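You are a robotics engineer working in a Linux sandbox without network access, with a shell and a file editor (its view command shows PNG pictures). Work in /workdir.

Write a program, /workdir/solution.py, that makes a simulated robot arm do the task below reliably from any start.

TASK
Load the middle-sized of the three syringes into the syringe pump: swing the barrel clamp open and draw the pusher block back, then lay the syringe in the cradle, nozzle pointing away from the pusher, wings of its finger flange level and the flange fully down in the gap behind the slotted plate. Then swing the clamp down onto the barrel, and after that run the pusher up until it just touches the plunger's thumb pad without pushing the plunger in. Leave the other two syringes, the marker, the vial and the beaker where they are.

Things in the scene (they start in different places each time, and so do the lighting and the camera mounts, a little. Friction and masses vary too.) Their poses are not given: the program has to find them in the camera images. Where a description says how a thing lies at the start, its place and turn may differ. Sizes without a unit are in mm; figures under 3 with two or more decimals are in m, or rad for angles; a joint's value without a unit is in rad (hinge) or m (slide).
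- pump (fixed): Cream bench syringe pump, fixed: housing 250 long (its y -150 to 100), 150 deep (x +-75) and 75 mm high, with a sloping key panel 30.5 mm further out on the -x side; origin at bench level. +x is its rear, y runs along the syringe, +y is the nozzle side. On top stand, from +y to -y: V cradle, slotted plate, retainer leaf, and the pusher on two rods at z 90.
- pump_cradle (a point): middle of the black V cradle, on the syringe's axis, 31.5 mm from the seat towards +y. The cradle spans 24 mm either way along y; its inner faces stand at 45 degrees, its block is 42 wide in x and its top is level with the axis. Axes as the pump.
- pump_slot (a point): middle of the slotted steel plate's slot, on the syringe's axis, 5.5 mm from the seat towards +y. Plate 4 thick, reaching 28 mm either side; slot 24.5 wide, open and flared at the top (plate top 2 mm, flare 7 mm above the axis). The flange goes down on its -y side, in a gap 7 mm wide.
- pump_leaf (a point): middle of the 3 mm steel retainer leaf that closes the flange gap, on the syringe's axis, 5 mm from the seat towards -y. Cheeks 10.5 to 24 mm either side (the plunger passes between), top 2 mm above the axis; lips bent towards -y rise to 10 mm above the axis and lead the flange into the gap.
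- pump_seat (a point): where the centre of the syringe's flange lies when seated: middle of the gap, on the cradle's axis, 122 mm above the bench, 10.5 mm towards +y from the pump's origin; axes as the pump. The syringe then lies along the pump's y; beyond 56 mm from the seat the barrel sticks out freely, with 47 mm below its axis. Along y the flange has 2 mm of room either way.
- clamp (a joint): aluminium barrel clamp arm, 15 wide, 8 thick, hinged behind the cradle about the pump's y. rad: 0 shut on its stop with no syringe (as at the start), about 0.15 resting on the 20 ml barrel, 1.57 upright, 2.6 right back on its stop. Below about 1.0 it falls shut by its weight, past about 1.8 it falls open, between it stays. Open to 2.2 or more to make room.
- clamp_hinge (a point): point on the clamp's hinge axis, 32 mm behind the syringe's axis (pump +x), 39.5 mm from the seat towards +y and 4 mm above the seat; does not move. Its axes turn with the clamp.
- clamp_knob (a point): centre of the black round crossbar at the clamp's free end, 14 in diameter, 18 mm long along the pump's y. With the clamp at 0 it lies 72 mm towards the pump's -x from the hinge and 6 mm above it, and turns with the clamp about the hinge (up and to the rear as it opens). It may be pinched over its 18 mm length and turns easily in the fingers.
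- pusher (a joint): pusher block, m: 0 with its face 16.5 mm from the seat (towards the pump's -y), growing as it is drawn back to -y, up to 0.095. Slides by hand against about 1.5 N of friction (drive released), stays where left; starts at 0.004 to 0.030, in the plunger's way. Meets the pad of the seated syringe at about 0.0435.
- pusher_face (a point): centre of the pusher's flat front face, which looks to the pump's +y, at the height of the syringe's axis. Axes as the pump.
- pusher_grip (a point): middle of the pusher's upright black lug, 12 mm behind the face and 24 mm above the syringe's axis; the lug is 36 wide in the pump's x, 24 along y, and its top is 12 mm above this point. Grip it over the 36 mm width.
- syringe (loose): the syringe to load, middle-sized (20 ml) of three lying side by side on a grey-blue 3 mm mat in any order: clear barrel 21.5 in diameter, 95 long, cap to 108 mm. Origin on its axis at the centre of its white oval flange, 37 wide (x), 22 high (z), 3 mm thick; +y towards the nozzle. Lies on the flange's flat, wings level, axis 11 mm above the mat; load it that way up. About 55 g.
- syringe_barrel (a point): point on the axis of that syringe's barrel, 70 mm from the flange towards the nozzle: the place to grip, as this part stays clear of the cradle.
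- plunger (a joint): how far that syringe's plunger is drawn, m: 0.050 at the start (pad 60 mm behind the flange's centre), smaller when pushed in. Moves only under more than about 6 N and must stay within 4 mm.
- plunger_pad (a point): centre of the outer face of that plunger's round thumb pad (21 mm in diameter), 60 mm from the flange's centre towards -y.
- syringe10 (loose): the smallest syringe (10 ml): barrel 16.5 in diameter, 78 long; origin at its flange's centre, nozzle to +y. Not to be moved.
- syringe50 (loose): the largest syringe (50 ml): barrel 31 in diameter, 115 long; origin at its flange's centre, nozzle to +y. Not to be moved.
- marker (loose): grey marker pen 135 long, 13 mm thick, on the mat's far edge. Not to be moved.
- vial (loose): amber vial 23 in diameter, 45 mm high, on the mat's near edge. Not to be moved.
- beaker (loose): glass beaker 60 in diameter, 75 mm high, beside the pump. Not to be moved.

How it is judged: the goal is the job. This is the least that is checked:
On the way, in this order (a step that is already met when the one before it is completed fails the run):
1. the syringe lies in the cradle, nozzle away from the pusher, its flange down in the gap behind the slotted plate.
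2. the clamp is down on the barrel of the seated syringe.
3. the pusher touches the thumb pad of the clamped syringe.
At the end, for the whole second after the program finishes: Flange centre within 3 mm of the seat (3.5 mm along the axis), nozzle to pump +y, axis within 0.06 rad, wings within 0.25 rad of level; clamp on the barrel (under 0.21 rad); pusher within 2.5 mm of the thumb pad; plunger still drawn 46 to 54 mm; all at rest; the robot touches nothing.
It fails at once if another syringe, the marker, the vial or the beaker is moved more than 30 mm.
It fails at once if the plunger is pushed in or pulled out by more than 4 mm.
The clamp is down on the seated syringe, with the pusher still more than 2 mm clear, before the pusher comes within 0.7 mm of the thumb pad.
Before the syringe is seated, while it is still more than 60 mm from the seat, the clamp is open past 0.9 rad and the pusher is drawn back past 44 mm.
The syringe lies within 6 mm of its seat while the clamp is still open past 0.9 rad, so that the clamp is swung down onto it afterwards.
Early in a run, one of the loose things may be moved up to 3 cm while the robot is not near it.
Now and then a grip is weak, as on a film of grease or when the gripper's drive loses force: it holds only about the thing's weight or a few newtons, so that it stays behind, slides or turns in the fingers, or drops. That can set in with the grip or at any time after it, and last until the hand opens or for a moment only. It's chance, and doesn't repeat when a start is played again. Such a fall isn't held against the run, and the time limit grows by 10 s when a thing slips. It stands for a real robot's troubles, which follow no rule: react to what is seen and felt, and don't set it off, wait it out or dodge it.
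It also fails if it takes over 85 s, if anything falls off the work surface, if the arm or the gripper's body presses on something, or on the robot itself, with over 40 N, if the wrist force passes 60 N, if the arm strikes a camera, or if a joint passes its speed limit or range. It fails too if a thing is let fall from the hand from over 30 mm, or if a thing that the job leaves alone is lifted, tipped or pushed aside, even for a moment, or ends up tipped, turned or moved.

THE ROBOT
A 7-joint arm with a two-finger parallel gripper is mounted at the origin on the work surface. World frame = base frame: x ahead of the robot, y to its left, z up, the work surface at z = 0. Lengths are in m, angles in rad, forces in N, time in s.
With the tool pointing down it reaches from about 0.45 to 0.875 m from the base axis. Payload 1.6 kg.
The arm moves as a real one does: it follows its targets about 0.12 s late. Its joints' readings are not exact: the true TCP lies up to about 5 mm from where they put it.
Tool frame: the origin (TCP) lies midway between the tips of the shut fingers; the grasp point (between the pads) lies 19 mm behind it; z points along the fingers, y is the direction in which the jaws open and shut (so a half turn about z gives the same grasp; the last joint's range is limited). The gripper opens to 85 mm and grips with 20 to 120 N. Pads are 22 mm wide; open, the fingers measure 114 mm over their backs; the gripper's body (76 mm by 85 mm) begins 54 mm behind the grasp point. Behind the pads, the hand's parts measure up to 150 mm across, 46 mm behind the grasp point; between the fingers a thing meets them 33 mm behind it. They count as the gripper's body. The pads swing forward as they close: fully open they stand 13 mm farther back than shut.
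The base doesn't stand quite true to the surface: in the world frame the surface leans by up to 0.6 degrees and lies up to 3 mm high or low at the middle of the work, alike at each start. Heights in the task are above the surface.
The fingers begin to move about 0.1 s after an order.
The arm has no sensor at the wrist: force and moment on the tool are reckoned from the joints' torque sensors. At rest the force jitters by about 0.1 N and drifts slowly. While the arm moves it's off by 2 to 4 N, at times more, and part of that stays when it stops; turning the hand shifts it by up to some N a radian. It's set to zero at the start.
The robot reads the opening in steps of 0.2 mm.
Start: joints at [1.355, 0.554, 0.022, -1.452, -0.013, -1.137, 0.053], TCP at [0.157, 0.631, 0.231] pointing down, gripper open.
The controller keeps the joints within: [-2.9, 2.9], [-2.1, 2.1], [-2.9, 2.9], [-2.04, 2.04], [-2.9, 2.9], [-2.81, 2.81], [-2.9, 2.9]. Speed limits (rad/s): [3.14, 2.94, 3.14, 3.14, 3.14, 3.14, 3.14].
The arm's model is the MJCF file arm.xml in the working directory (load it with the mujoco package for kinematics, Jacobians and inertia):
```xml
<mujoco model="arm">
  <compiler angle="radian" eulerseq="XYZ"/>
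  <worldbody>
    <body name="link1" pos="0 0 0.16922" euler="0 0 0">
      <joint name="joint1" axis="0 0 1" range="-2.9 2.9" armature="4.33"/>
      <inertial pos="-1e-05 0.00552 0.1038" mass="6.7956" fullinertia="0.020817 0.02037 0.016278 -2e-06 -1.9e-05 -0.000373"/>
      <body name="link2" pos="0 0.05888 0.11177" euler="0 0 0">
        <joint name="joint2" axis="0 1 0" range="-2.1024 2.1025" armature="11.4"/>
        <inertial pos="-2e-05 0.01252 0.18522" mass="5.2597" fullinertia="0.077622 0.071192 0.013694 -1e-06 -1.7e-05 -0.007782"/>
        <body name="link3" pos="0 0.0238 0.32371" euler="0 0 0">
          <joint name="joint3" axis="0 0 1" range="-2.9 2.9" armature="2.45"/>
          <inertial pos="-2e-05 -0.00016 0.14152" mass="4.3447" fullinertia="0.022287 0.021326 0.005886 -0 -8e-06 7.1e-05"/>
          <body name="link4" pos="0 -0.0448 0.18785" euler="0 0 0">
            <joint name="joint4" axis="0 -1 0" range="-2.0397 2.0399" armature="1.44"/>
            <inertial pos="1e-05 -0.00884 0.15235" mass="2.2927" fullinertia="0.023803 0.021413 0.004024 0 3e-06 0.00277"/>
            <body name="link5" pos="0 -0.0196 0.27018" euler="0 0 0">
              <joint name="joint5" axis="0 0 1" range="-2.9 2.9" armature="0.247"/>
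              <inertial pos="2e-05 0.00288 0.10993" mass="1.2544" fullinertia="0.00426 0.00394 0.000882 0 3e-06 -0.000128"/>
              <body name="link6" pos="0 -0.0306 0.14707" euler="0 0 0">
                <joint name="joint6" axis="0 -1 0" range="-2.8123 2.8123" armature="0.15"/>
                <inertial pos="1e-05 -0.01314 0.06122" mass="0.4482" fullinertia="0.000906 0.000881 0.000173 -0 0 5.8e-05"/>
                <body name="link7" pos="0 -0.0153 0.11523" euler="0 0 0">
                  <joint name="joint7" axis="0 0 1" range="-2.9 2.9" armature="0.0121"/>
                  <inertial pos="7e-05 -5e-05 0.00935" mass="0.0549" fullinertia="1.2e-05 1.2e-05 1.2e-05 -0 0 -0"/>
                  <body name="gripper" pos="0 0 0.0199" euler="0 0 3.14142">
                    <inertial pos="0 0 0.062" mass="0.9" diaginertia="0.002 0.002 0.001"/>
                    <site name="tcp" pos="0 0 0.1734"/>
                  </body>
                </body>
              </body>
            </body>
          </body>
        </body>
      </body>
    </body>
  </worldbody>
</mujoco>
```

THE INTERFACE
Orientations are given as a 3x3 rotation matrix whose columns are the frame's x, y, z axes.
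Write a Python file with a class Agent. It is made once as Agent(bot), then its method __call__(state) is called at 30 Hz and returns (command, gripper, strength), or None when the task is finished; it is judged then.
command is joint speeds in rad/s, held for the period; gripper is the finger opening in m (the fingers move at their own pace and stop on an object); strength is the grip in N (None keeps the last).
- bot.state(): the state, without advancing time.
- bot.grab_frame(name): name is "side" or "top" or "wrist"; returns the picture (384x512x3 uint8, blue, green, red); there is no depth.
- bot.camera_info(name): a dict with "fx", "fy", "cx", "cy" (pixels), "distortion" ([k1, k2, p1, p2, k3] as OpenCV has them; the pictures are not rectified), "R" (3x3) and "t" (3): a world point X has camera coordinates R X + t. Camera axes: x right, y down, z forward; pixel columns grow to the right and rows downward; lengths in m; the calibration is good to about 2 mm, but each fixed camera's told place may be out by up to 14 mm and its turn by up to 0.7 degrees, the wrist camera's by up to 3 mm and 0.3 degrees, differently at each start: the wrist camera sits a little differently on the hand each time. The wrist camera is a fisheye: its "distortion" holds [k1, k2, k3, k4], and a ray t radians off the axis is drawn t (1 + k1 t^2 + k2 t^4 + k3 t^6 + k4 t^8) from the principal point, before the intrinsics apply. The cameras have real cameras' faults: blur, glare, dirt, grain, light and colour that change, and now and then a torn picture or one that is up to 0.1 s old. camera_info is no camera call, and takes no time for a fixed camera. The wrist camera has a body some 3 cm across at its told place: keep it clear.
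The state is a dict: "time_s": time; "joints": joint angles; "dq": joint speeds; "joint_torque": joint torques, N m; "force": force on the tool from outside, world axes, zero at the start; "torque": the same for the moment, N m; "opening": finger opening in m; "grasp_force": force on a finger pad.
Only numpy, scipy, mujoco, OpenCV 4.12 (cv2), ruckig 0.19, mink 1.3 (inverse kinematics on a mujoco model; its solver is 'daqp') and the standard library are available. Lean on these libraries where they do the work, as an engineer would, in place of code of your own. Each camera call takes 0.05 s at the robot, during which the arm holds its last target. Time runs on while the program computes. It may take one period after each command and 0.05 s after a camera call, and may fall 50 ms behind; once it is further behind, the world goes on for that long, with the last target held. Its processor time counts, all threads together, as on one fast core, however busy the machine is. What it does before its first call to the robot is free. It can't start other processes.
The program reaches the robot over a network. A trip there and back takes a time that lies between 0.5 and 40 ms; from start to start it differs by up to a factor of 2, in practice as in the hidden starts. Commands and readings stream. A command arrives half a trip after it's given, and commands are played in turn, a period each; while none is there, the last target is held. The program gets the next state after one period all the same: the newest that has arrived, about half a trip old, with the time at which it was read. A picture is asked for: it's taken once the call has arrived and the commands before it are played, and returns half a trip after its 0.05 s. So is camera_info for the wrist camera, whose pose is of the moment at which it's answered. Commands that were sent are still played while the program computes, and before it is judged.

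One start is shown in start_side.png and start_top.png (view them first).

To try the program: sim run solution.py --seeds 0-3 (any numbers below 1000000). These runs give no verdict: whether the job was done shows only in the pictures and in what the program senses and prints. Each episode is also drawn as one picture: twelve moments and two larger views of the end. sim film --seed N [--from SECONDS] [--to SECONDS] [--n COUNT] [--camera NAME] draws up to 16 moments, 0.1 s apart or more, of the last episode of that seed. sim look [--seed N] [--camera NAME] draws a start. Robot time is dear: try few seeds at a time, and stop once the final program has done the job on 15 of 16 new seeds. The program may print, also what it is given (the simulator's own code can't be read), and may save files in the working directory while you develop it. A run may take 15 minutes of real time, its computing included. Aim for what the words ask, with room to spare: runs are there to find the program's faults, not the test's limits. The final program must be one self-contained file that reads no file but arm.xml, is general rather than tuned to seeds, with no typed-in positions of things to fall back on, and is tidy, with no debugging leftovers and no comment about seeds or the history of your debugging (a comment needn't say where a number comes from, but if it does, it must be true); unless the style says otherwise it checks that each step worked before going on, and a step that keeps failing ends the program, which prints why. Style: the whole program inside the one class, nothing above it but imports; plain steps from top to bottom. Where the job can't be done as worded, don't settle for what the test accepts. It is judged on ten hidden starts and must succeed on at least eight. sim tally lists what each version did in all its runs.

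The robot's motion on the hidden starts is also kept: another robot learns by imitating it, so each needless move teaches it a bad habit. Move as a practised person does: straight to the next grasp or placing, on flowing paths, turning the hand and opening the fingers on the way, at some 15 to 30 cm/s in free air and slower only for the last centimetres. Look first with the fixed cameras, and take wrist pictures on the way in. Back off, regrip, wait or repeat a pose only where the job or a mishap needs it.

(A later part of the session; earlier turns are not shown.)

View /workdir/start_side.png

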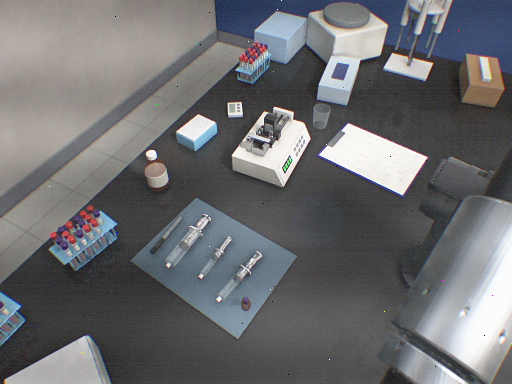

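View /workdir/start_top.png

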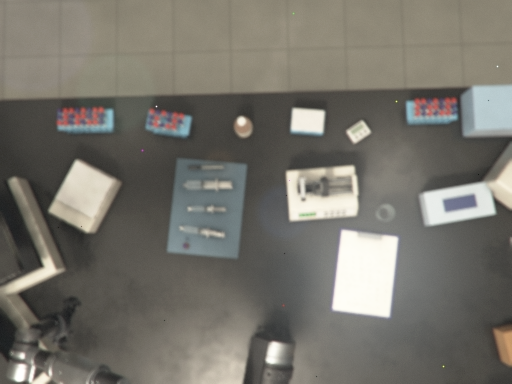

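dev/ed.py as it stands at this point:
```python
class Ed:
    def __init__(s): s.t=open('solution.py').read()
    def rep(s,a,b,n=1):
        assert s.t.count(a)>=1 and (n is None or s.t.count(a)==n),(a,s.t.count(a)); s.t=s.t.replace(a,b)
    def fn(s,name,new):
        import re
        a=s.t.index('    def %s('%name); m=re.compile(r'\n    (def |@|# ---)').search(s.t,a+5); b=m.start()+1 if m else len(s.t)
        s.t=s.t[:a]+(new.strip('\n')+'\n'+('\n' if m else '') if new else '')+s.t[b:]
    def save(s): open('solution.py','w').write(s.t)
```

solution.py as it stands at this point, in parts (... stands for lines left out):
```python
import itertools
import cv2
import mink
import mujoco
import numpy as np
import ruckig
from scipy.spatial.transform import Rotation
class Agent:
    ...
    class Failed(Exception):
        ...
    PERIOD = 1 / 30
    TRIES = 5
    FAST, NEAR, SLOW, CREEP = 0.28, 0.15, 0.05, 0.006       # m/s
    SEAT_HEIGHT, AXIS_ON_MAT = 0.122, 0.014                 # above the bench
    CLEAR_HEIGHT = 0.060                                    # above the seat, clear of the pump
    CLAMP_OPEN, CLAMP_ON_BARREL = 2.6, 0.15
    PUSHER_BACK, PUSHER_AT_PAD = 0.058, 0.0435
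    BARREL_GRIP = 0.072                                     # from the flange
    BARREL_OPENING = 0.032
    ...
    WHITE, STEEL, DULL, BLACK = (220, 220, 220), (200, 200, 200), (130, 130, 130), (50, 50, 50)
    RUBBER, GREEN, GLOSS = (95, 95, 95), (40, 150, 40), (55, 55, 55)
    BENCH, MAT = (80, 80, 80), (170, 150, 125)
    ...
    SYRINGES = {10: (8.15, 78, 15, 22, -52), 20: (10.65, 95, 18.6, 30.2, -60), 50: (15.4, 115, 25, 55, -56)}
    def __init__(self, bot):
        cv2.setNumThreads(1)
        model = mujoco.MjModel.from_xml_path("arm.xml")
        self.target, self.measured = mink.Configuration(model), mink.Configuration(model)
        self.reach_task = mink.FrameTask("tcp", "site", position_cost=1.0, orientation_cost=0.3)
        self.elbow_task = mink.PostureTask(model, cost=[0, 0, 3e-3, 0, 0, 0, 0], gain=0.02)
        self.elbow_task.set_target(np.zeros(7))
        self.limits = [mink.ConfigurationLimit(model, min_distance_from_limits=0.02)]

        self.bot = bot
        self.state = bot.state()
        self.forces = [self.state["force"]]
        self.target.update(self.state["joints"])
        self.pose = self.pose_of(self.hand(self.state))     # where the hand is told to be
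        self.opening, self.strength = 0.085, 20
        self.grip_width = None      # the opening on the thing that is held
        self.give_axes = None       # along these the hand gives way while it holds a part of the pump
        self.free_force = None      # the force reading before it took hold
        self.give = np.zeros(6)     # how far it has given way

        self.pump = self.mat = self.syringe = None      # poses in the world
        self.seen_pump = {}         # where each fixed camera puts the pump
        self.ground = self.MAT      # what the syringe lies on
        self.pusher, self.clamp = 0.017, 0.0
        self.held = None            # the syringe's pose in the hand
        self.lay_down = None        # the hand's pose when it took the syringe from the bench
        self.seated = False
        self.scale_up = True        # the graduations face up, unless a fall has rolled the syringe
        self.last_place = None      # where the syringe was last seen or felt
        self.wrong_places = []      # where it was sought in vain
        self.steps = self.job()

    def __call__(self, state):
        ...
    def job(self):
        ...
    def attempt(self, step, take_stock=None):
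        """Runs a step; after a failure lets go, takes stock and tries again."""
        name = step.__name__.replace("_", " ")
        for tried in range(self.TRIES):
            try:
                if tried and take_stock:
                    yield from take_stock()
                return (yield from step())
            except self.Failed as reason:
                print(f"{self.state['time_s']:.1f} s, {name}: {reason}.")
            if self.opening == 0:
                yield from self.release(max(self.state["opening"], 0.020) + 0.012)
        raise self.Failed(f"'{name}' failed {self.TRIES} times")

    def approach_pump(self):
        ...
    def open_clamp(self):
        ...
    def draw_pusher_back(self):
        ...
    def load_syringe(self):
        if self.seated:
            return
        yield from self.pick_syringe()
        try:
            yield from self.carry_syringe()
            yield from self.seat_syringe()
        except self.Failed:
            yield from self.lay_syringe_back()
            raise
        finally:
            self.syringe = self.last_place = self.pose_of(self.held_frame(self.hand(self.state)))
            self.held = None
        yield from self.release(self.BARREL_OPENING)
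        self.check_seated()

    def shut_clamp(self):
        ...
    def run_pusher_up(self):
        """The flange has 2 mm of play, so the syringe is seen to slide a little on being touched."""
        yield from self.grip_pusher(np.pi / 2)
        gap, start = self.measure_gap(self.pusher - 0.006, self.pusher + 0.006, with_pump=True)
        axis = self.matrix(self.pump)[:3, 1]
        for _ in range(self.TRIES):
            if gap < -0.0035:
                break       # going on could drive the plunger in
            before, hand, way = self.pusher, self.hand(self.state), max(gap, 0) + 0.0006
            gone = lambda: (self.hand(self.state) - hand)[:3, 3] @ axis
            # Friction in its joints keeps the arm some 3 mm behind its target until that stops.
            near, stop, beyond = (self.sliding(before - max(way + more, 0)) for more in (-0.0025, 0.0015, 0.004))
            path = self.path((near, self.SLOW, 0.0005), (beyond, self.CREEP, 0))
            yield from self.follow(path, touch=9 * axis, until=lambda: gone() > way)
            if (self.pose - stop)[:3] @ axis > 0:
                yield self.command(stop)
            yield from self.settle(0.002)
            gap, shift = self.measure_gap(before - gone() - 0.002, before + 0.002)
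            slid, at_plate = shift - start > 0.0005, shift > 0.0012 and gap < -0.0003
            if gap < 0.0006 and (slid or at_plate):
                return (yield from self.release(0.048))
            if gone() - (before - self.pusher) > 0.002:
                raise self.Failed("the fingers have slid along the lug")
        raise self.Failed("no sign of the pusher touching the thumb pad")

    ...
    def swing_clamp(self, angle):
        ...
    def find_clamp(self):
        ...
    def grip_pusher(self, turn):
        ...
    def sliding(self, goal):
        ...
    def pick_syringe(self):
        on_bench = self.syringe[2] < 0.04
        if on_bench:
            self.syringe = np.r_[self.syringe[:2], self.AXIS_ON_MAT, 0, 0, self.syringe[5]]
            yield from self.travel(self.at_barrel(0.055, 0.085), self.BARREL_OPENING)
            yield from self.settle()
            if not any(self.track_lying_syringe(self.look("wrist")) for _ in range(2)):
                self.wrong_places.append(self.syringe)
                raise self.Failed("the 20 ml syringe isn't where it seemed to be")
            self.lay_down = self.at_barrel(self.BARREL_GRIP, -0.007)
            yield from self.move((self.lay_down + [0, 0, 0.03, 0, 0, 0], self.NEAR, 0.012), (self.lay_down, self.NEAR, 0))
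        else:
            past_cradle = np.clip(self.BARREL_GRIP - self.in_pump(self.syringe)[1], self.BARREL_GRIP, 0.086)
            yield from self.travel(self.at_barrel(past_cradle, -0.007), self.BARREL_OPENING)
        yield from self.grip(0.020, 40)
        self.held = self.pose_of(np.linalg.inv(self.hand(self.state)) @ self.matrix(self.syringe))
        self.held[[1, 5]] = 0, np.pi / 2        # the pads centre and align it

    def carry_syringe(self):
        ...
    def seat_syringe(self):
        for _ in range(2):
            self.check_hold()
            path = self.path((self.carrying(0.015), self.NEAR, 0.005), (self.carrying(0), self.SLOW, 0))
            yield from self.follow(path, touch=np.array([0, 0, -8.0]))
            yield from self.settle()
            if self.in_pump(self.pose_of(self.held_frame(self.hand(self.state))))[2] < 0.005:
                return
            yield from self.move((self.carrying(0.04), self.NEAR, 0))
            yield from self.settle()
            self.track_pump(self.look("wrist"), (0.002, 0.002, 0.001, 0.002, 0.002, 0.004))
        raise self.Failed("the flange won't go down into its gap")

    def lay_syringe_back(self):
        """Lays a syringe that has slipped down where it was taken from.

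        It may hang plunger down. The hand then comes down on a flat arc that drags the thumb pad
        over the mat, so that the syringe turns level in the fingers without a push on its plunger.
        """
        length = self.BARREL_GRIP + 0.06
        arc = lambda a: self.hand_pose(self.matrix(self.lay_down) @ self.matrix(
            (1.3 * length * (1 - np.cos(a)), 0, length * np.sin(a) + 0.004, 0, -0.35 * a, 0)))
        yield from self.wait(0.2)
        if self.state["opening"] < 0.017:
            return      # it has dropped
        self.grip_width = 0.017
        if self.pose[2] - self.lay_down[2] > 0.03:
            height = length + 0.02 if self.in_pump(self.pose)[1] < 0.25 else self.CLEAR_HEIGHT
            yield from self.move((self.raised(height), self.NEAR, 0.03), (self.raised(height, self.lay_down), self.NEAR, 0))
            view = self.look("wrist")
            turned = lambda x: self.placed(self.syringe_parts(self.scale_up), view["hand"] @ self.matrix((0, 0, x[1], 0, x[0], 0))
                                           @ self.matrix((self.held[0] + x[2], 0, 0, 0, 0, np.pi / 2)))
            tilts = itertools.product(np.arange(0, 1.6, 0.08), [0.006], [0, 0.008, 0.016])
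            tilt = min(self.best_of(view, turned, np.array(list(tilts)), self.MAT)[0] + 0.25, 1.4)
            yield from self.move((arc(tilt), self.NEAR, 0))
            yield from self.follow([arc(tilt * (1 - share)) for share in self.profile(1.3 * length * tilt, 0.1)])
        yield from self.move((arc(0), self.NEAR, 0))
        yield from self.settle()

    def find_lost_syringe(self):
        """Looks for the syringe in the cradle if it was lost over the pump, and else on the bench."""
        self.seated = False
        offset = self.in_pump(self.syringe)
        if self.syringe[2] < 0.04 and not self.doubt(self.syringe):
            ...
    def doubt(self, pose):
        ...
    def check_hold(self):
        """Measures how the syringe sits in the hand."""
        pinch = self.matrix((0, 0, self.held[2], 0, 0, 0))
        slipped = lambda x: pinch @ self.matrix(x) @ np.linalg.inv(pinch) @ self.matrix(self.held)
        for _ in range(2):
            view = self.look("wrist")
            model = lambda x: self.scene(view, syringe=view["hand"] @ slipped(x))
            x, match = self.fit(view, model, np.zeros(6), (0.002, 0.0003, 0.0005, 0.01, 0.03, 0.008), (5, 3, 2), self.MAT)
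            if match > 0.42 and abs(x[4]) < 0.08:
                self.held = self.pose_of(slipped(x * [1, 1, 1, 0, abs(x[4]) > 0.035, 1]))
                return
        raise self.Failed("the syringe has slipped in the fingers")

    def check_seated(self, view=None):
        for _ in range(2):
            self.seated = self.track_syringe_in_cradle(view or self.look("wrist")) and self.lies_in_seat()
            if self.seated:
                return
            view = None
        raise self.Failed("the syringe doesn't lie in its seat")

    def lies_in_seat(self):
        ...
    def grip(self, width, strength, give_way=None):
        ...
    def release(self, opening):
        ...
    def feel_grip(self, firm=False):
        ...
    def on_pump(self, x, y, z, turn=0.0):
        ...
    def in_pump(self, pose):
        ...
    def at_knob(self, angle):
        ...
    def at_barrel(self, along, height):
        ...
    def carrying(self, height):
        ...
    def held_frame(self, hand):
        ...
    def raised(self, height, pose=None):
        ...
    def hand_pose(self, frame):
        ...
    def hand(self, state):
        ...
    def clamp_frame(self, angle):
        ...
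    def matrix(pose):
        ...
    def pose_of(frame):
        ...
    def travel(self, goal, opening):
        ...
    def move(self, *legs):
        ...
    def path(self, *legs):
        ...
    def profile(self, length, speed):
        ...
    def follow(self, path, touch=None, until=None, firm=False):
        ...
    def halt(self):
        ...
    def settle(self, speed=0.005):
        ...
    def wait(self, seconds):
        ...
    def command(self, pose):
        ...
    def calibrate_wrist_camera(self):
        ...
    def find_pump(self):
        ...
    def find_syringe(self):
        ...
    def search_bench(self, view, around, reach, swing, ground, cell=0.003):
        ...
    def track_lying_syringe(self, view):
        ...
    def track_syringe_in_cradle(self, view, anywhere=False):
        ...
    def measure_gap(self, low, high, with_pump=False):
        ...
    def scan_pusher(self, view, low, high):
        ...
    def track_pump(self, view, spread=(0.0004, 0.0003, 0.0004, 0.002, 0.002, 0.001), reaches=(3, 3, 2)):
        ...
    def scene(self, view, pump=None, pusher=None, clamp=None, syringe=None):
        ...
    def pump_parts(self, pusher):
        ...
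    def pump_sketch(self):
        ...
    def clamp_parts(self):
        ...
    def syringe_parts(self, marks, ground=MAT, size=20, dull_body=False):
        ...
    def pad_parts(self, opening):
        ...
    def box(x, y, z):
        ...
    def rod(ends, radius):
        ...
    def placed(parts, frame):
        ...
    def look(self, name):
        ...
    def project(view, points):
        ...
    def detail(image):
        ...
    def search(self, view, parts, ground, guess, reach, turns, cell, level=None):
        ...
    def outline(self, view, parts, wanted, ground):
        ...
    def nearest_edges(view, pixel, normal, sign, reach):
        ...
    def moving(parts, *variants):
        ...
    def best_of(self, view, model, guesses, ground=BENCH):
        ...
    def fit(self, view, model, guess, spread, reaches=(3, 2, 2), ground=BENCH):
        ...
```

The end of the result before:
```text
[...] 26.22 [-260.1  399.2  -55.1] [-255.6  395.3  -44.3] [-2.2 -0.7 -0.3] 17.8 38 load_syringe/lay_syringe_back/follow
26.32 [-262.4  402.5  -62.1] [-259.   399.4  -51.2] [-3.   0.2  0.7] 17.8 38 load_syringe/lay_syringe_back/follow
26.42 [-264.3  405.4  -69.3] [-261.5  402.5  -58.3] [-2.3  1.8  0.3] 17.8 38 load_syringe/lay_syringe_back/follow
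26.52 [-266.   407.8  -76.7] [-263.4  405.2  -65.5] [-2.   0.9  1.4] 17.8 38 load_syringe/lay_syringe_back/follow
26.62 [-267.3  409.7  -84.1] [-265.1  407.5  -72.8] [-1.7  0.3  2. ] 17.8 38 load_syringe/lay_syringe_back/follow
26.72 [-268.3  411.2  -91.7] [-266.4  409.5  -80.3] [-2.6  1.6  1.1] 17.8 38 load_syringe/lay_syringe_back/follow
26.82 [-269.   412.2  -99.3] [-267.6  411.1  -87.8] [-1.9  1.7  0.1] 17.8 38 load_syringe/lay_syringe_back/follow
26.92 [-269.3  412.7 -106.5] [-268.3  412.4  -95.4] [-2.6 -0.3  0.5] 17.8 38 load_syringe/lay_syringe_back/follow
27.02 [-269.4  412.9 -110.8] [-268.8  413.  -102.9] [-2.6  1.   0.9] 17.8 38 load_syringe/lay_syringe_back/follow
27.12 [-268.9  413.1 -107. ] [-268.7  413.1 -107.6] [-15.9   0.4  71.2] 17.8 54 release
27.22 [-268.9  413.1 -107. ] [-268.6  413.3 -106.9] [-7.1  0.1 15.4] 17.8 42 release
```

```bash
cd /workdir && cat > dev/e10.py <<'E'
import sys; sys.path.insert(0,'dev')
from ed import Ed
e=Ed()
e.fn('lay_syringe_back','''
    def lay_syringe_back(self):
        """Lays a syringe that has slipped down where it was taken from.

        It may hang plunger down. The hand then comes down on a flat arc that drags the thumb pad
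        over the mat, so that the syringe turns level in the fingers without a push on its plunger.
        It may also have slid to the fingertips, so the hand ends 10 mm higher than it took hold.
        """
        yield from self.wait(0.2)
        if self.state["opening"] < 0.015 or self.pose[2] < self.pick_pose[2] + 0.025:
            return      # it has dropped, or has hardly left the bench
        self.grip_width, length = 0.015, self.BARREL_GRIP + 0.06
        height = length + 0.02 if self.in_pump(self.pose)[1] < 0.25 else self.CLEAR_HEIGHT
        yield from self.move((self.raised(height), self.NEAR, 0.03),
                             (self.raised(height, self.pick_pose), self.FAST, 0))
        view = self.look("wrist")
        turned = lambda x: self.placed(self.syringe_parts(self.scale_up), view["hand"] @ self.matrix(
            (0, 0, 0.006, 0, x[0], 0)) @ self.matrix((self.held[0] + x[1], 0, 0, 0, 0, np.pi / 2)))
        guesses = np.array(list(itertools.product(np.arange(0, 1.6, 0.08), (0, 0.008, 0.016))))
        tilt = min(self.best_of(view, turned, guesses, self.MAT)[0] + 0.25, 1.4)
        arc = lambda a: self.hand_pose(self.matrix(self.pick_pose) @ self.matrix(
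            (1.3 * length * (1 - np.cos(a)), 0, length * np.sin(a) + 0.010, 0, -0.35 * a, 0)))
        yield from self.move((arc(tilt), self.NEAR, 0))
        yield from self.follow([arc(tilt * (1 - share)) for share in self.profile(1.3 * length * tilt, 0.1)])
        yield from self.settle()
''')
e.rep('self.lay_down = None        #','self.pick_pose = None       #')
e.rep('''            self.lay_down = self.at_barrel(self.BARREL_GRIP, -0.007)
            yield from self.move((self.lay_down + [0, 0, 0.03, 0, 0, 0], self.NEAR, 0.012), (self.lay_down, self.NEAR, 0))
''','''            self.pick_pose = self.at_barrel(self.BARREL_GRIP, -0.007)
            yield from self.move((self.pick_pose + [0, 0, 0.03, 0, 0, 0], self.NEAR, 0.012),
                                 (self.pick_pose, self.NEAR, 0))
''')
e.rep("max(gap, 0) + 0.0006","max(gap + 0.0006, 0.0003)")
e.rep("shift - start > 0.0005,","shift - start > 0.00035,")
e.save()
E
python dev/e10.py; awk 'length>120{print FILENAME":"FNR": "length": "$0}' solution.py
```

```text
solution.py:333: 122:             x, match = self.fit(view, model, np.zeros(6), (0.002, 0.0003, 0.0005, 0.01, 0.03, 0.008), (5, 3, 2), self.MAT)
solution.py:621: 141:         shifts, lifts = (np.arange(-0.03, 0.031, 0.002), np.arange(0, 0.025, 0.006)) if anywhere else (np.arange(-0.003, 0.0031, 0.001), [0])
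solution.py:677: 122:         fingers = [(self.box((-13, 13), (side * (half - 1), side * (half + 22)), (0, 60)), self.DULL) for side in (-1, 1)]
solution.py:688: 121:             (np.vstack([box((-74.6, 74.6), length, (-122, -48.2)), box((-105.2,), length, (-122, -109.6))]), self.WHITE),
solution.py:708: 126:         return [(self.rod((-8.6, 8.6), 6.8) + (-72, 0, 6), self.BLACK), (self.box((-66, 8), (-7.1, 7.1), (9.3,)), self.WHITE)]
solution.py:730: 126:         return [(np.vstack([self.box((-10.9, 10.9), y, (tip + 3.6, tip + 37)), self.box((-7.3, 7.3), y, (tip,))]), self.GLOSS)
solution.py:843: 130:                 rows.append(np.c_[np.c_[first, second] + offset - len(points), share, pixel, (further - pixel)[:, ::-1] * (1, -1),
solution.py:873: 122:         return [any(not np.array_equal(points, other[k][0]) for other in variants) for k, (points, _) in enumerate(parts)]
```

```bash
cd /workdir && cat > dev/e11.py <<'E'
import sys; sys.path.insert(0,'dev')
from ed import Ed
e=Ed()
e.fn('lay_syringe_back','''
    def lay_syringe_back(self):
        """Lays a syringe that has slipped down where it was taken from.

        It may hang plunger down. The hand then comes down on a flat arc that drags the thumb pad
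        over the mat, so that the syringe turns level in the fingers without a push on its plunger.
        It may also have slid to the fingertips, so the hand ends 10 mm higher than it took hold.
        """
        yield from self.wait(0.2)
        rise, length = self.pose[2] - self.pick_pose[2], self.BARREL_GRIP + 0.06
        if self.state["opening"] < 0.015 or rise < 0.018:
            return      # it has dropped, or has hardly left the bench
        self.grip_width, tilt = 0.015, (rise - 0.010) / length
        if rise > 0.07:
            height = length + 0.02 if self.in_pump(self.pose)[1] < 0.25 else self.CLEAR_HEIGHT
            yield from self.move((self.raised(height), self.NEAR, 0.03),
                                 (self.raised(height, self.pick_pose), self.FAST, 0))
            tilt = min(self.measure_hanging_tilt() + 0.25, 1.4)
        arc = lambda a: self.hand_pose(self.matrix(self.pick_pose) @ self.matrix(
            (1.3 * length * (1 - np.cos(a)), 0, length * np.sin(a) + 0.010, 0, -0.35 * a, 0)))
        yield from self.move((arc(tilt), self.NEAR, 0))
        yield from self.follow([arc(tilt * (1 - share)) for share in self.profile(1.3 * length * tilt, 0.1)])
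        yield from self.settle()
''')
e.rep('''    def check_seated(self''','''    def measure_hanging_tilt(self):
        view, parts = self.look("wrist"), self.syringe_parts(self.scale_up)
        model = lambda x: self.placed(parts, view["hand"] @ self.matrix((0, 0, 0.006, 0, x[0], 0))
                                      @ self.matrix((self.held[0] + x[1], 0, 0, 0, 0, np.pi / 2)))
        tilts_and_slides = itertools.product(np.arange(0, 1.6, 0.08), (0, 0.008, 0.016))
        return self.best_of(view, model, np.array(list(tilts_and_slides)), self.MAT)[0]

    def check_seated(self''')
e.rep('''            if self.opening == 0:
                yield from self.release(max''','''            if self.opening == 0:
                self.grip_width = None
                yield from self.release(max''')
e.rep('''        for _ in range(2):
            view = self.look("wrist")
            model = lambda x: self.scene(view, syringe=view["hand"] @ slipped(x))
            x, match = self.fit(view, model, np.zeros(6), (0.002, 0.0003, 0.0005, 0.01, 0.03, 0.008), (5, 3, 2), self.MAT)
''','''        spread = (0.002, 0.0003, 0.0005, 0.01, 0.03, 0.008)
        for _ in range(2):
            view = self.look("wrist")
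            model = lambda x: self.scene(view, syringe=view["hand"] @ slipped(x))
            x, match = self.fit(view, model, np.zeros(6), spread, (5, 3, 2), self.MAT)
''')
e.rep('''        shifts, lifts = (np.arange(-0.03, 0.031, 0.002), np.arange(0, 0.025, 0.006)) if anywhere else (np.arange(-0.003, 0.0031, 0.001), [0])
''','''        shifts = np.linspace(-0.03, 0.03, 31) if anywhere else np.linspace(-0.003, 0.003, 7)
        lifts = np.linspace(0, 0.024, 5) if anywhere else [0]
''')
e.rep('''        fingers = [(self.box((-13, 13), (side * (half - 1), side * (half + 22)), (0, 60)), self.DULL) for side in (-1, 1)]
''','''        fingers = [(self.box((-13, 13), (half - 1, half + 22), (0, 60)) * (1, side, 1), self.DULL) for side in (-1, 1)]
''')
e.rep('''        return [
            (np.vstack([box((-74.6, 74.6), length, (-122, -48.2)), box((-105.2,), length, (-122, -109.6))]), self.WHITE),
''','''        housing = np.vstack([box((-74.6, 74.6), length, (-122, -48.2)), box((-105.2,), length, (-122, -109.6))])
        return [
            (housing, self.WHITE),
''')
e.rep('''self.BLACK), (self.box((-66, 8)''','''self.BLACK),
                (self.box((-66, 8)''')
e.rep('''        return [(np.vstack([self.box((-10.9, 10.9), y, (tip + 3.6, tip + 37)), self.box((-7.3, 7.3), y, (tip,))]), self.GLOSS)
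                for y in ((half, half + 6.6), (-half, -half - 6.6))]
''','''        y = (half, half + 6.6)
        pad = np.vstack([self.box((-10.9, 10.9), y, (tip + 3.6, tip + 37)), self.box((-7.3, 7.3), y, (tip,))])
        return [(pad * (1, side, 1), self.GLOSS) for side in (1, -1)]
''')
e.rep('''                rows.append(np.c_[np.c_[first, second] + offset - len(points), share, pixel, (further - pixel)[:, ::-1] * (1, -1),
                                  length[edge] / count[edge], np.full(len(edge), number)])
''','''                ends, normal = np.c_[first, second] + offset - len(points), (further - pixel)[:, ::-1] * (1, -1)
                rows.append(np.c_[ends, share, pixel, normal, length[edge] / count[edge], np.full(len(edge), number)])
''')
e.rep('''        return [any(not np.array_equal(points, other[k][0]) for other in variants) for k, (points, _) in enumerate(parts)]
''','''        """For each part, whether it differs in any of the variants."""
        return [any(not np.array_equal(part[0], other[k][0]) for other in variants) for k, part in enumerate(parts)]
''')
e.save()
E
python dev/e11.py; awk 'length>120{print FILENAME":"FNR": "length": "$0}' solution.py; python -m pyflakes solution.py 2>&1 | head; sed -n 10,400p solution.py
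```

```text

class Agent:
    """Loads the 20 ml syringe into the syringe pump.

    A pose is (x, y, z, roll, pitch, yaw) in m and rad. The pump's frame has its origin at the
    seat. The hand's frame has its origin at the TCP, x towards the wrist camera and z up the
    fingers. Things are found by matching convex parts, given in mm, with the pictures.
    Methods that take time are generators, which yield one command per period.
    """

    class Failed(Exception):
        """A step did not work; the text says why."""

    PERIOD = 1 / 30
    TRIES = 5
    FAST, NEAR, SLOW, CREEP = 0.28, 0.15, 0.05, 0.006       # m/s
    SEAT_HEIGHT, AXIS_ON_MAT = 0.122, 0.014                 # above the bench
    CLEAR_HEIGHT = 0.060                                    # above the seat, clear of the pump
    CLAMP_OPEN, CLAMP_ON_BARREL = 2.6, 0.15
    PUSHER_BACK, PUSHER_AT_PAD = 0.058, 0.0435
    BARREL_GRIP = 0.072                                     # from the flange
    BARREL_OPENING = 0.032

    # Blue, green, red. DULL parts hide what is behind them, but their own edges aren't used;
    # GLOSS parts may look lighter or darker than what is next to them.
    WHITE, STEEL, DULL, BLACK = (220, 220, 220), (200, 200, 200), (130, 130, 130), (50, 50, 50)
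    RUBBER, GREEN, GLOSS = (95, 95, 95), (40, 150, 40), (55, 55, 55)
    BENCH, MAT = (80, 80, 80), (170, 150, 125)

    # By ml, in mm: barrel radius and length, half the flange's width, stopper and thumb pad from the flange.
    SYRINGES = {10: (8.15, 78, 15, 22, -52), 20: (10.65, 95, 18.6, 30.2, -60), 50: (15.4, 115, 25, 55, -56)}

    def __init__(self, bot):
        cv2.setNumThreads(1)
        model = mujoco.MjModel.from_xml_path("arm.xml")
        self.target, self.measured = mink.Configuration(model), mink.Configuration(model)
        self.reach_task = mink.FrameTask("tcp", "site", position_cost=1.0, orientation_cost=0.3)
        self.elbow_task = mink.PostureTask(model, cost=[0, 0, 3e-3, 0, 0, 0, 0], gain=0.02)
        self.elbow_task.set_target(np.zeros(7))
        self.limits = [mink.ConfigurationLimit(model, min_distance_from_limits=0.02)]

        self.bot = bot
        self.state = bot.state()
        self.forces = [self.state["force"]]
        self.target.update(self.state["joints"])
        self.pose = self.pose_of(self.hand(self.state))     # where the hand is told to be
        self.opening, self.strength = 0.085, 20
        self.grip_width = None      # the opening on the thing that is held
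        self.give_axes = None       # along these the hand gives way while it holds a part of the pump
        self.free_force = None      # the force reading before it took hold
        self.give = np.zeros(6)     # how far it has given way

        self.pump = self.mat = self.syringe = None      # poses in the world
        self.seen_pump = {}         # where each fixed camera puts the pump
        self.ground = self.MAT      # what the syringe lies on
        self.pusher, self.clamp = 0.017, 0.0
        self.held = None            # the syringe's pose in the hand
        self.pick_pose = None       # the hand's pose when it took the syringe from the bench
        self.seated = False
        self.scale_up = True        # the graduations face up, unless a fall has rolled the syringe
        self.last_place = None      # where the syringe was last seen or felt
        self.wrong_places = []      # where it was sought in vain
        self.steps = self.job()

    def __call__(self, state):
        self.state = state
        self.forces.append(state["force"])
        return next(self.steps, None)

    # ---------------------------------------------------------------- the job

    def job(self):
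        try:
            self.calibrate_wrist_camera()
            self.find_pump()
            self.find_syringe()
            yield from self.attempt(self.approach_pump)
            yield from self.attempt(self.open_clamp, self.find_clamp)
            yield from self.attempt(self.draw_pusher_back)
            self.find_syringe()
            yield from self.attempt(self.load_syringe, self.find_lost_syringe)
            yield from self.attempt(self.shut_clamp, self.find_clamp)
            yield from self.attempt(self.run_pusher_up)
            yield from self.move((self.raised(self.CLEAR_HEIGHT), self.NEAR, 0))
            print("Done: the syringe is seated and clamped, and the pusher touches its thumb pad.")
            if not self.scale_up:
                print("Its graduations seem to face down, though.")
        except self.Failed as reason:
            print(f"Giving up: {reason}.")

    def attempt(self, step, take_stock=None):
        """Runs a step; after a failure lets go, takes stock and tries again."""
        name = step.__name__.replace("_", " ")
        for tried in range(self.TRIES):
            try:
                if tried and take_stock:
                    yield from take_stock()
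                return (yield from step())
            except self.Failed as reason:
                print(f"{self.state['time_s']:.1f} s, {name}: {reason}.")
            if self.opening == 0:
                self.grip_width = None
                yield from self.release(max(self.state["opening"], 0.020) + 0.012)
        raise self.Failed(f"'{name}' failed {self.TRIES} times")

    def approach_pump(self):
        self.opening = 0.032
        yield from self.move((self.on_pump(-0.045, 0.03, 0.085), self.FAST, 0))
        yield from self.settle()
        view = self.look("wrist")
        turns = self.pump[5] + np.linspace(-0.08, 0.08, 7)
        self.pump = self.search(view, self.pump_sketch(), self.BENCH, self.pump, 0.045, turns, 0.003)[0][1]
        spread = (0.005, 0.005, 0.004, 0.007, 0.007, 0.03)
        self.track_pump(view, spread, reaches=(7, 4, 3))
        self.scan_pusher(view, 0.002, 0.032)
        if not self.track_pump(view, spread):
            raise self.Failed("the wrist camera can't make out the pump")

    def open_clamp(self):
        if self.clamp < 2.2:
            yield from self.swing_clamp(self.CLAMP_OPEN - 0.03)
        self.clamp = self.CLAMP_OPEN

    def draw_pusher_back(self):
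        nozzle_to_pump = np.cos(self.syringe[5] - self.pump[5]) < 0
        yield from self.grip_pusher(np.pi / 2 if nozzle_to_pump else -np.pi / 2)
        start = self.pusher
        yield from self.move((self.sliding(self.PUSHER_BACK), self.NEAR, 0))
        yield from self.release(0.048)
        view = self.look("wrist")
        self.scan_pusher(view, start - 0.002, self.PUSHER_BACK + 0.004)
        self.track_pump(view)
        if self.pusher < self.PUSHER_AT_PAD + 0.008:
            raise self.Failed(f"the pusher came back only to {1000 * self.pusher:.0f} mm")

    def load_syringe(self):
        if self.seated:
            return
        yield from self.pick_syringe()
        try:
            yield from self.carry_syringe()
            yield from self.seat_syringe()
        except self.Failed:
            yield from self.lay_syringe_back()
            raise
        finally:
            self.syringe = self.last_place = self.pose_of(self.held_frame(self.hand(self.state)))
            self.held = None
        yield from self.release(self.BARREL_OPENING)
        self.check_seated()

    def shut_clamp(self):
        if self.clamp > 0.21:
            yield from self.swing_clamp(self.CLAMP_ON_BARREL + 0.01)
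        view = self.look("wrist")
        self.track_pump(view)
        (self.clamp,), match = self.fit(view, lambda x: self.scene(view, clamp=x[0]), [self.clamp], [0.05], (6, 3, 2))
        if match < 0.45 or self.clamp > 0.21:
            raise self.Failed("the clamp isn't down on the barrel")
        self.check_seated(view)

    def run_pusher_up(self):
        """The flange has 2 mm of play, so the syringe is seen to slide a little on being touched."""
        yield from self.grip_pusher(np.pi / 2)
        gap, start = self.measure_gap(self.pusher - 0.006, self.pusher + 0.006, with_pump=True)
        axis = self.matrix(self.pump)[:3, 1]
        for _ in range(self.TRIES):
            if gap < -0.0035:
                break       # going on could drive the plunger in
            before, hand, way = self.pusher, self.hand(self.state), max(gap + 0.0006, 0.0003)
            gone = lambda: (self.hand(self.state) - hand)[:3, 3] @ axis
            # Friction in its joints keeps the arm some 3 mm behind its target until that stops.
            near, stop, beyond = (self.sliding(before - max(way + more, 0)) for more in (-0.0025, 0.0015, 0.004))
            path = self.path((near, self.SLOW, 0.0005), (beyond, self.CREEP, 0))
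            yield from self.follow(path, touch=9 * axis, until=lambda: gone() > way)
            if (self.pose - stop)[:3] @ axis > 0:
                yield self.command(stop)
            yield from self.settle(0.002)
            gap, shift = self.measure_gap(before - gone() - 0.002, before + 0.002)
            slid, at_plate = shift - start > 0.00035, shift > 0.0012 and gap < -0.0003
            if gap < 0.0006 and (slid or at_plate):
                return (yield from self.release(0.048))
            if gone() - (before - self.pusher) > 0.002:
                raise self.Failed("the fingers have slid along the lug")
        raise self.Failed("no sign of the pusher touching the thumb pad")

    # ---------------------------------------------------------------- clamp and pusher

    def swing_clamp(self, angle):
        yield from self.travel(self.at_knob(self.clamp), 0.032)
        yield from self.grip(0.018, 20, give_way=np.eye(3))
        sweep = angle - self.clamp
        shares = self.profile(abs(sweep) * 0.072, self.NEAR)
        yield from self.follow([self.at_knob(self.clamp + share * sweep) for share in shares])
        yield from self.release(0.032)
        self.clamp = angle

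    def find_clamp(self):
        """Left alone, the clamp lies shut, stands about upright or lies right back."""
        yield from self.move((self.raised(0.10), self.NEAR, 0.015), (self.on_pump(-0.03, 0.0395, 0.10), self.NEAR, 0))
        yield from self.settle()
        view = self.look("wrist")
        self.clamp = self.CLAMP_OPEN
        self.track_pump(view)
        model = lambda x: self.scene(view, clamp=x[0])
        angles = np.r_[self.CLAMP_ON_BARREL * self.seated, np.arange(0.85, 2.0, 0.025)]
        (angle,), match = self.fit(view, model, self.best_of(view, model, angles[:, None]), [0.02])
        if match > 0.5:
            self.clamp = angle

    def grip_pusher(self, turn):
        yield from self.travel(self.on_pump(0, -0.0285 - self.pusher, 0.016, turn), 0.048)
        yield from self.grip(0.036, 20, give_way=self.matrix(self.pump)[:3, [0, 2]])

    def sliding(self, goal):
        """The pose that takes the gripped pusher from where it is to the goal."""
        return self.pose + [*self.matrix(self.pump)[:3, 1] * (self.pusher - goal), 0, 0, 0]

    # ---------------------------------------------------------------- the syringe

    def pick_syringe(self):
        on_bench = self.syringe[2] < 0.04
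        if on_bench:
            self.syringe = np.r_[self.syringe[:2], self.AXIS_ON_MAT, 0, 0, self.syringe[5]]
            yield from self.travel(self.at_barrel(0.055, 0.085), self.BARREL_OPENING)
            yield from self.settle()
            if not any(self.track_lying_syringe(self.look("wrist")) for _ in range(2)):
                self.wrong_places.append(self.syringe)
                raise self.Failed("the 20 ml syringe isn't where it seemed to be")
            self.pick_pose = self.at_barrel(self.BARREL_GRIP, -0.007)
            yield from self.move((self.pick_pose + [0, 0, 0.03, 0, 0, 0], self.NEAR, 0.012),
                                 (self.pick_pose, self.NEAR, 0))
        else:
            past_cradle = np.clip(self.BARREL_GRIP - self.in_pump(self.syringe)[1], self.BARREL_GRIP, 0.086)
            yield from self.travel(self.at_barrel(past_cradle, -0.007), self.BARREL_OPENING)
        yield from self.grip(0.020, 40)
        self.held = self.pose_of(np.linalg.inv(self.hand(self.state)) @ self.matrix(self.syringe))
        self.held[[1, 5]] = 0, np.pi / 2        # the pads centre and align it

    def carry_syringe(self):
        above = self.carrying(self.CLEAR_HEIGHT)
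        corner = np.clip((np.linalg.norm(above[:2] - self.pose[:2]) - 0.15) / 2.2, 0.02, 0.08)
        path = self.path((self.pose + [0, 0, 0.016, 0, 0, 0], self.SLOW, 0.0005),
                         (self.raised(self.CLEAR_HEIGHT, self.pose + [0, 0, 0.016, 0, 0, 0]), self.FAST, corner),
                         (above, self.FAST, 0.01), (self.carrying(0.04), self.NEAR, 0))
        lifted = np.argmax(path[:, 2] > self.pose[2] + 0.014)
        yield from self.follow(path[:lifted], firm=True)
        self.check_hold()
        yield from self.follow(path[lifted:], firm=True)

    def seat_syringe(self):
        for _ in range(2):
            self.check_hold()
            path = self.path((self.carrying(0.015), self.NEAR, 0.005), (self.carrying(0), self.SLOW, 0))
            yield from self.follow(path, touch=np.array([0, 0, -8.0]))
            yield from self.settle()
            if self.in_pump(self.pose_of(self.held_frame(self.hand(self.state))))[2] < 0.005:
                return
            yield from self.move((self.carrying(0.04), self.NEAR, 0))
            yield from self.settle()
            self.track_pump(self.look("wrist"), (0.002, 0.002, 0.001, 0.002, 0.002, 0.004))
        raise self.Failed("the flange won't go down into its gap")

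    def lay_syringe_back(self):
        """Lays a syringe that has slipped down where it was taken from.

        It may hang plunger down. The hand then comes down on a flat arc that drags the thumb pad
        over the mat, so that the syringe turns level in the fingers without a push on its plunger.
        It may also have slid to the fingertips, so the hand ends 10 mm higher than it took hold.
        """
        yield from self.wait(0.2)
        rise, length = self.pose[2] - self.pick_pose[2], self.BARREL_GRIP + 0.06
        if self.state["opening"] < 0.015 or rise < 0.018:
            return      # it has dropped, or has hardly left the bench
        self.grip_width, tilt = 0.015, (rise - 0.010) / length
        if rise > 0.07:
            height = length + 0.02 if self.in_pump(self.pose)[1] < 0.25 else self.CLEAR_HEIGHT
            yield from self.move((self.raised(height), self.NEAR, 0.03),
                                 (self.raised(height, self.pick_pose), self.FAST, 0))
            tilt = min(self.measure_hanging_tilt() + 0.25, 1.4)
        arc = lambda a: self.hand_pose(self.matrix(self.pick_pose) @ self.matrix(
            (1.3 * length * (1 - np.cos(a)), 0, length * np.sin(a) + 0.010, 0, -0.35 * a, 0)))
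        yield from self.move((arc(tilt), self.NEAR, 0))
        yield from self.follow([arc(tilt * (1 - share)) for share in self.profile(1.3 * length * tilt, 0.1)])
        yield from self.settle()

    def find_lost_syringe(self):
        """Looks for the syringe in the cradle if it was lost over the pump, and else on the bench."""
        self.seated = False
        offset = self.in_pump(self.syringe)
        if self.syringe[2] < 0.04 and not self.doubt(self.syringe):
            return      # it was left lying under the hand
        if np.hypot(*offset[:2]) < 0.1 and offset[2] > -0.02:
            yield from self.travel(self.on_pump(0, 0.06, self.CLEAR_HEIGHT, -np.pi / 2), self.BARREL_OPENING)
            yield from self.wait(0.3)
            if self.track_syringe_in_cradle(self.look("wrist"), anywhere=True):
                self.seated = self.lies_in_seat()
                return
        overhead = self.hand_pose(self.matrix(self.last_place) @ self.matrix((0, 0.11, 0, 0, 0, -np.pi / 2)))
        aside = (self.mat if np.linalg.norm(offset[:2]) < 0.2 else self.pump)[:2]      # out of the cameras' way
        for place in (overhead[:2], aside):
            lookout = self.hand_pose(self.matrix((*place, self.pump[2] + self.CLEAR_HEIGHT, 0, 0, self.pose[5])))
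            yield from self.travel(lookout, self.BARREL_OPENING)
            yield from self.settle()
            for view, ground in itertools.product(map(self.look, ("wrist", "top", "side")), (self.BENCH, self.MAT)):
                score, pose = self.search_bench(view, self.last_place, 0.2, np.pi, ground)
                if score - 0.1 * self.doubt(pose) > 0.42 and 0.35 < np.hypot(*pose[:2]) < 0.87:
                    self.syringe, self.ground = pose, ground
                    return
        raise self.Failed("no camera shows the syringe")

    def doubt(self, pose):
        return sum(np.linalg.norm((pose - place)[:2]) < 0.03 and np.cos(pose[5] - place[5]) > 0.95
                   for place in self.wrong_places)

    def check_hold(self):
        """Measures how the syringe sits in the hand."""
        pinch = self.matrix((0, 0, self.held[2], 0, 0, 0))
        slipped = lambda x: pinch @ self.matrix(x) @ np.linalg.inv(pinch) @ self.matrix(self.held)
        spread = (0.002, 0.0003, 0.0005, 0.01, 0.03, 0.008)
        for _ in range(2):
            view = self.look("wrist")
            model = lambda x: self.scene(view, syringe=view["hand"] @ slipped(x))
            x, match = self.fit(view, model, np.zeros(6), spread, (5, 3, 2), self.MAT)
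            if match > 0.42 and abs(x[4]) < 0.08:
                self.held = self.pose_of(slipped(x * [1, 1, 1, 0, abs(x[4]) > 0.035, 1]))
                return
        raise self.Failed("the syringe has slipped in the fingers")

    def measure_hanging_tilt(self):
        view, parts = self.look("wrist"), self.syringe_parts(self.scale_up)
        model = lambda x: self.placed(parts, view["hand"] @ self.matrix((0, 0, 0.006, 0, x[0], 0))
                                      @ self.matrix((self.held[0] + x[1], 0, 0, 0, 0, np.pi / 2)))
        tilts_and_slides = itertools.product(np.arange(0, 1.6, 0.08), (0, 0.008, 0.016))
        return self.best_of(view, model, np.array(list(tilts_and_slides)), self.MAT)[0]

    def check_seated(self, view=None):
        for _ in range(2):
            self.seated = self.track_syringe_in_cradle(view or self.look("wrist")) and self.lies_in_seat()
            if self.seated:
                return
            view = None
        raise self.Failed("the syringe doesn't lie in its seat")

    def lies_in_seat(self):
        return bool(np.all(np.abs(self.in_pump(self.syringe)) < (0.003, 0.003, 0.003, 0.05, 0.2, 0.05)))

    # ---------------------------------------------------------------- the fingers

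    def grip(self, width, strength, give_way=None):
        """Shuts the fingers gently; the hand then gives way to load along the axes 'give_way'."""
        self.strength = strength
        while self.opening > width - 0.002:
            self.opening -= 0.07 * self.PERIOD
            yield self.command(self.pose)
        self.opening, self.give_axes, self.free_force = 0.0, give_way, np.median(self.forces[-4:], axis=0)
        yield from self.wait(0.13)
        for _ in range(20):
            before = self.state["opening"]
            yield from self.wait(0.07)
            if before - self.state["opening"] < 0.0005:
                break
        if abs(self.state["opening"] - width) > 0.002:
            raise self.Failed(f"the fingers shut to {1000 * self.state['opening']:.1f} mm")
        if self.state["grasp_force"] < 0.4 * strength:
            raise self.Failed("the grip is weak")
        self.grip_width = self.state["opening"]

    def release(self, opening):
        yield from self.wait(0.03)
        self.feel_grip()
        self.pose, self.give, self.give_axes = self.pose + self.give, np.zeros(6), None
        self.opening, self.grip_width = opening, None
        for _ in range(30):
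            yield self.command(self.pose)
            if self.state["opening"] > opening - 0.004:
                break

    def feel_grip(self, firm=False):
        width, self.grip_width = self.grip_width, None
        if width and self.state["opening"] < width - 0.0015:
            raise self.Failed("it has slipped out of the fingers")
        if firm and self.state["grasp_force"] < 0.4 * self.strength:
            raise self.Failed("the grip has gone weak")
        self.grip_width = width

    # ---------------------------------------------------------------- poses

    def on_pump(self, x, y, z, turn=0.0):
        return self.hand_pose(self.matrix(self.pump) @ self.matrix((x, y, z, 0, 0, turn)))
```

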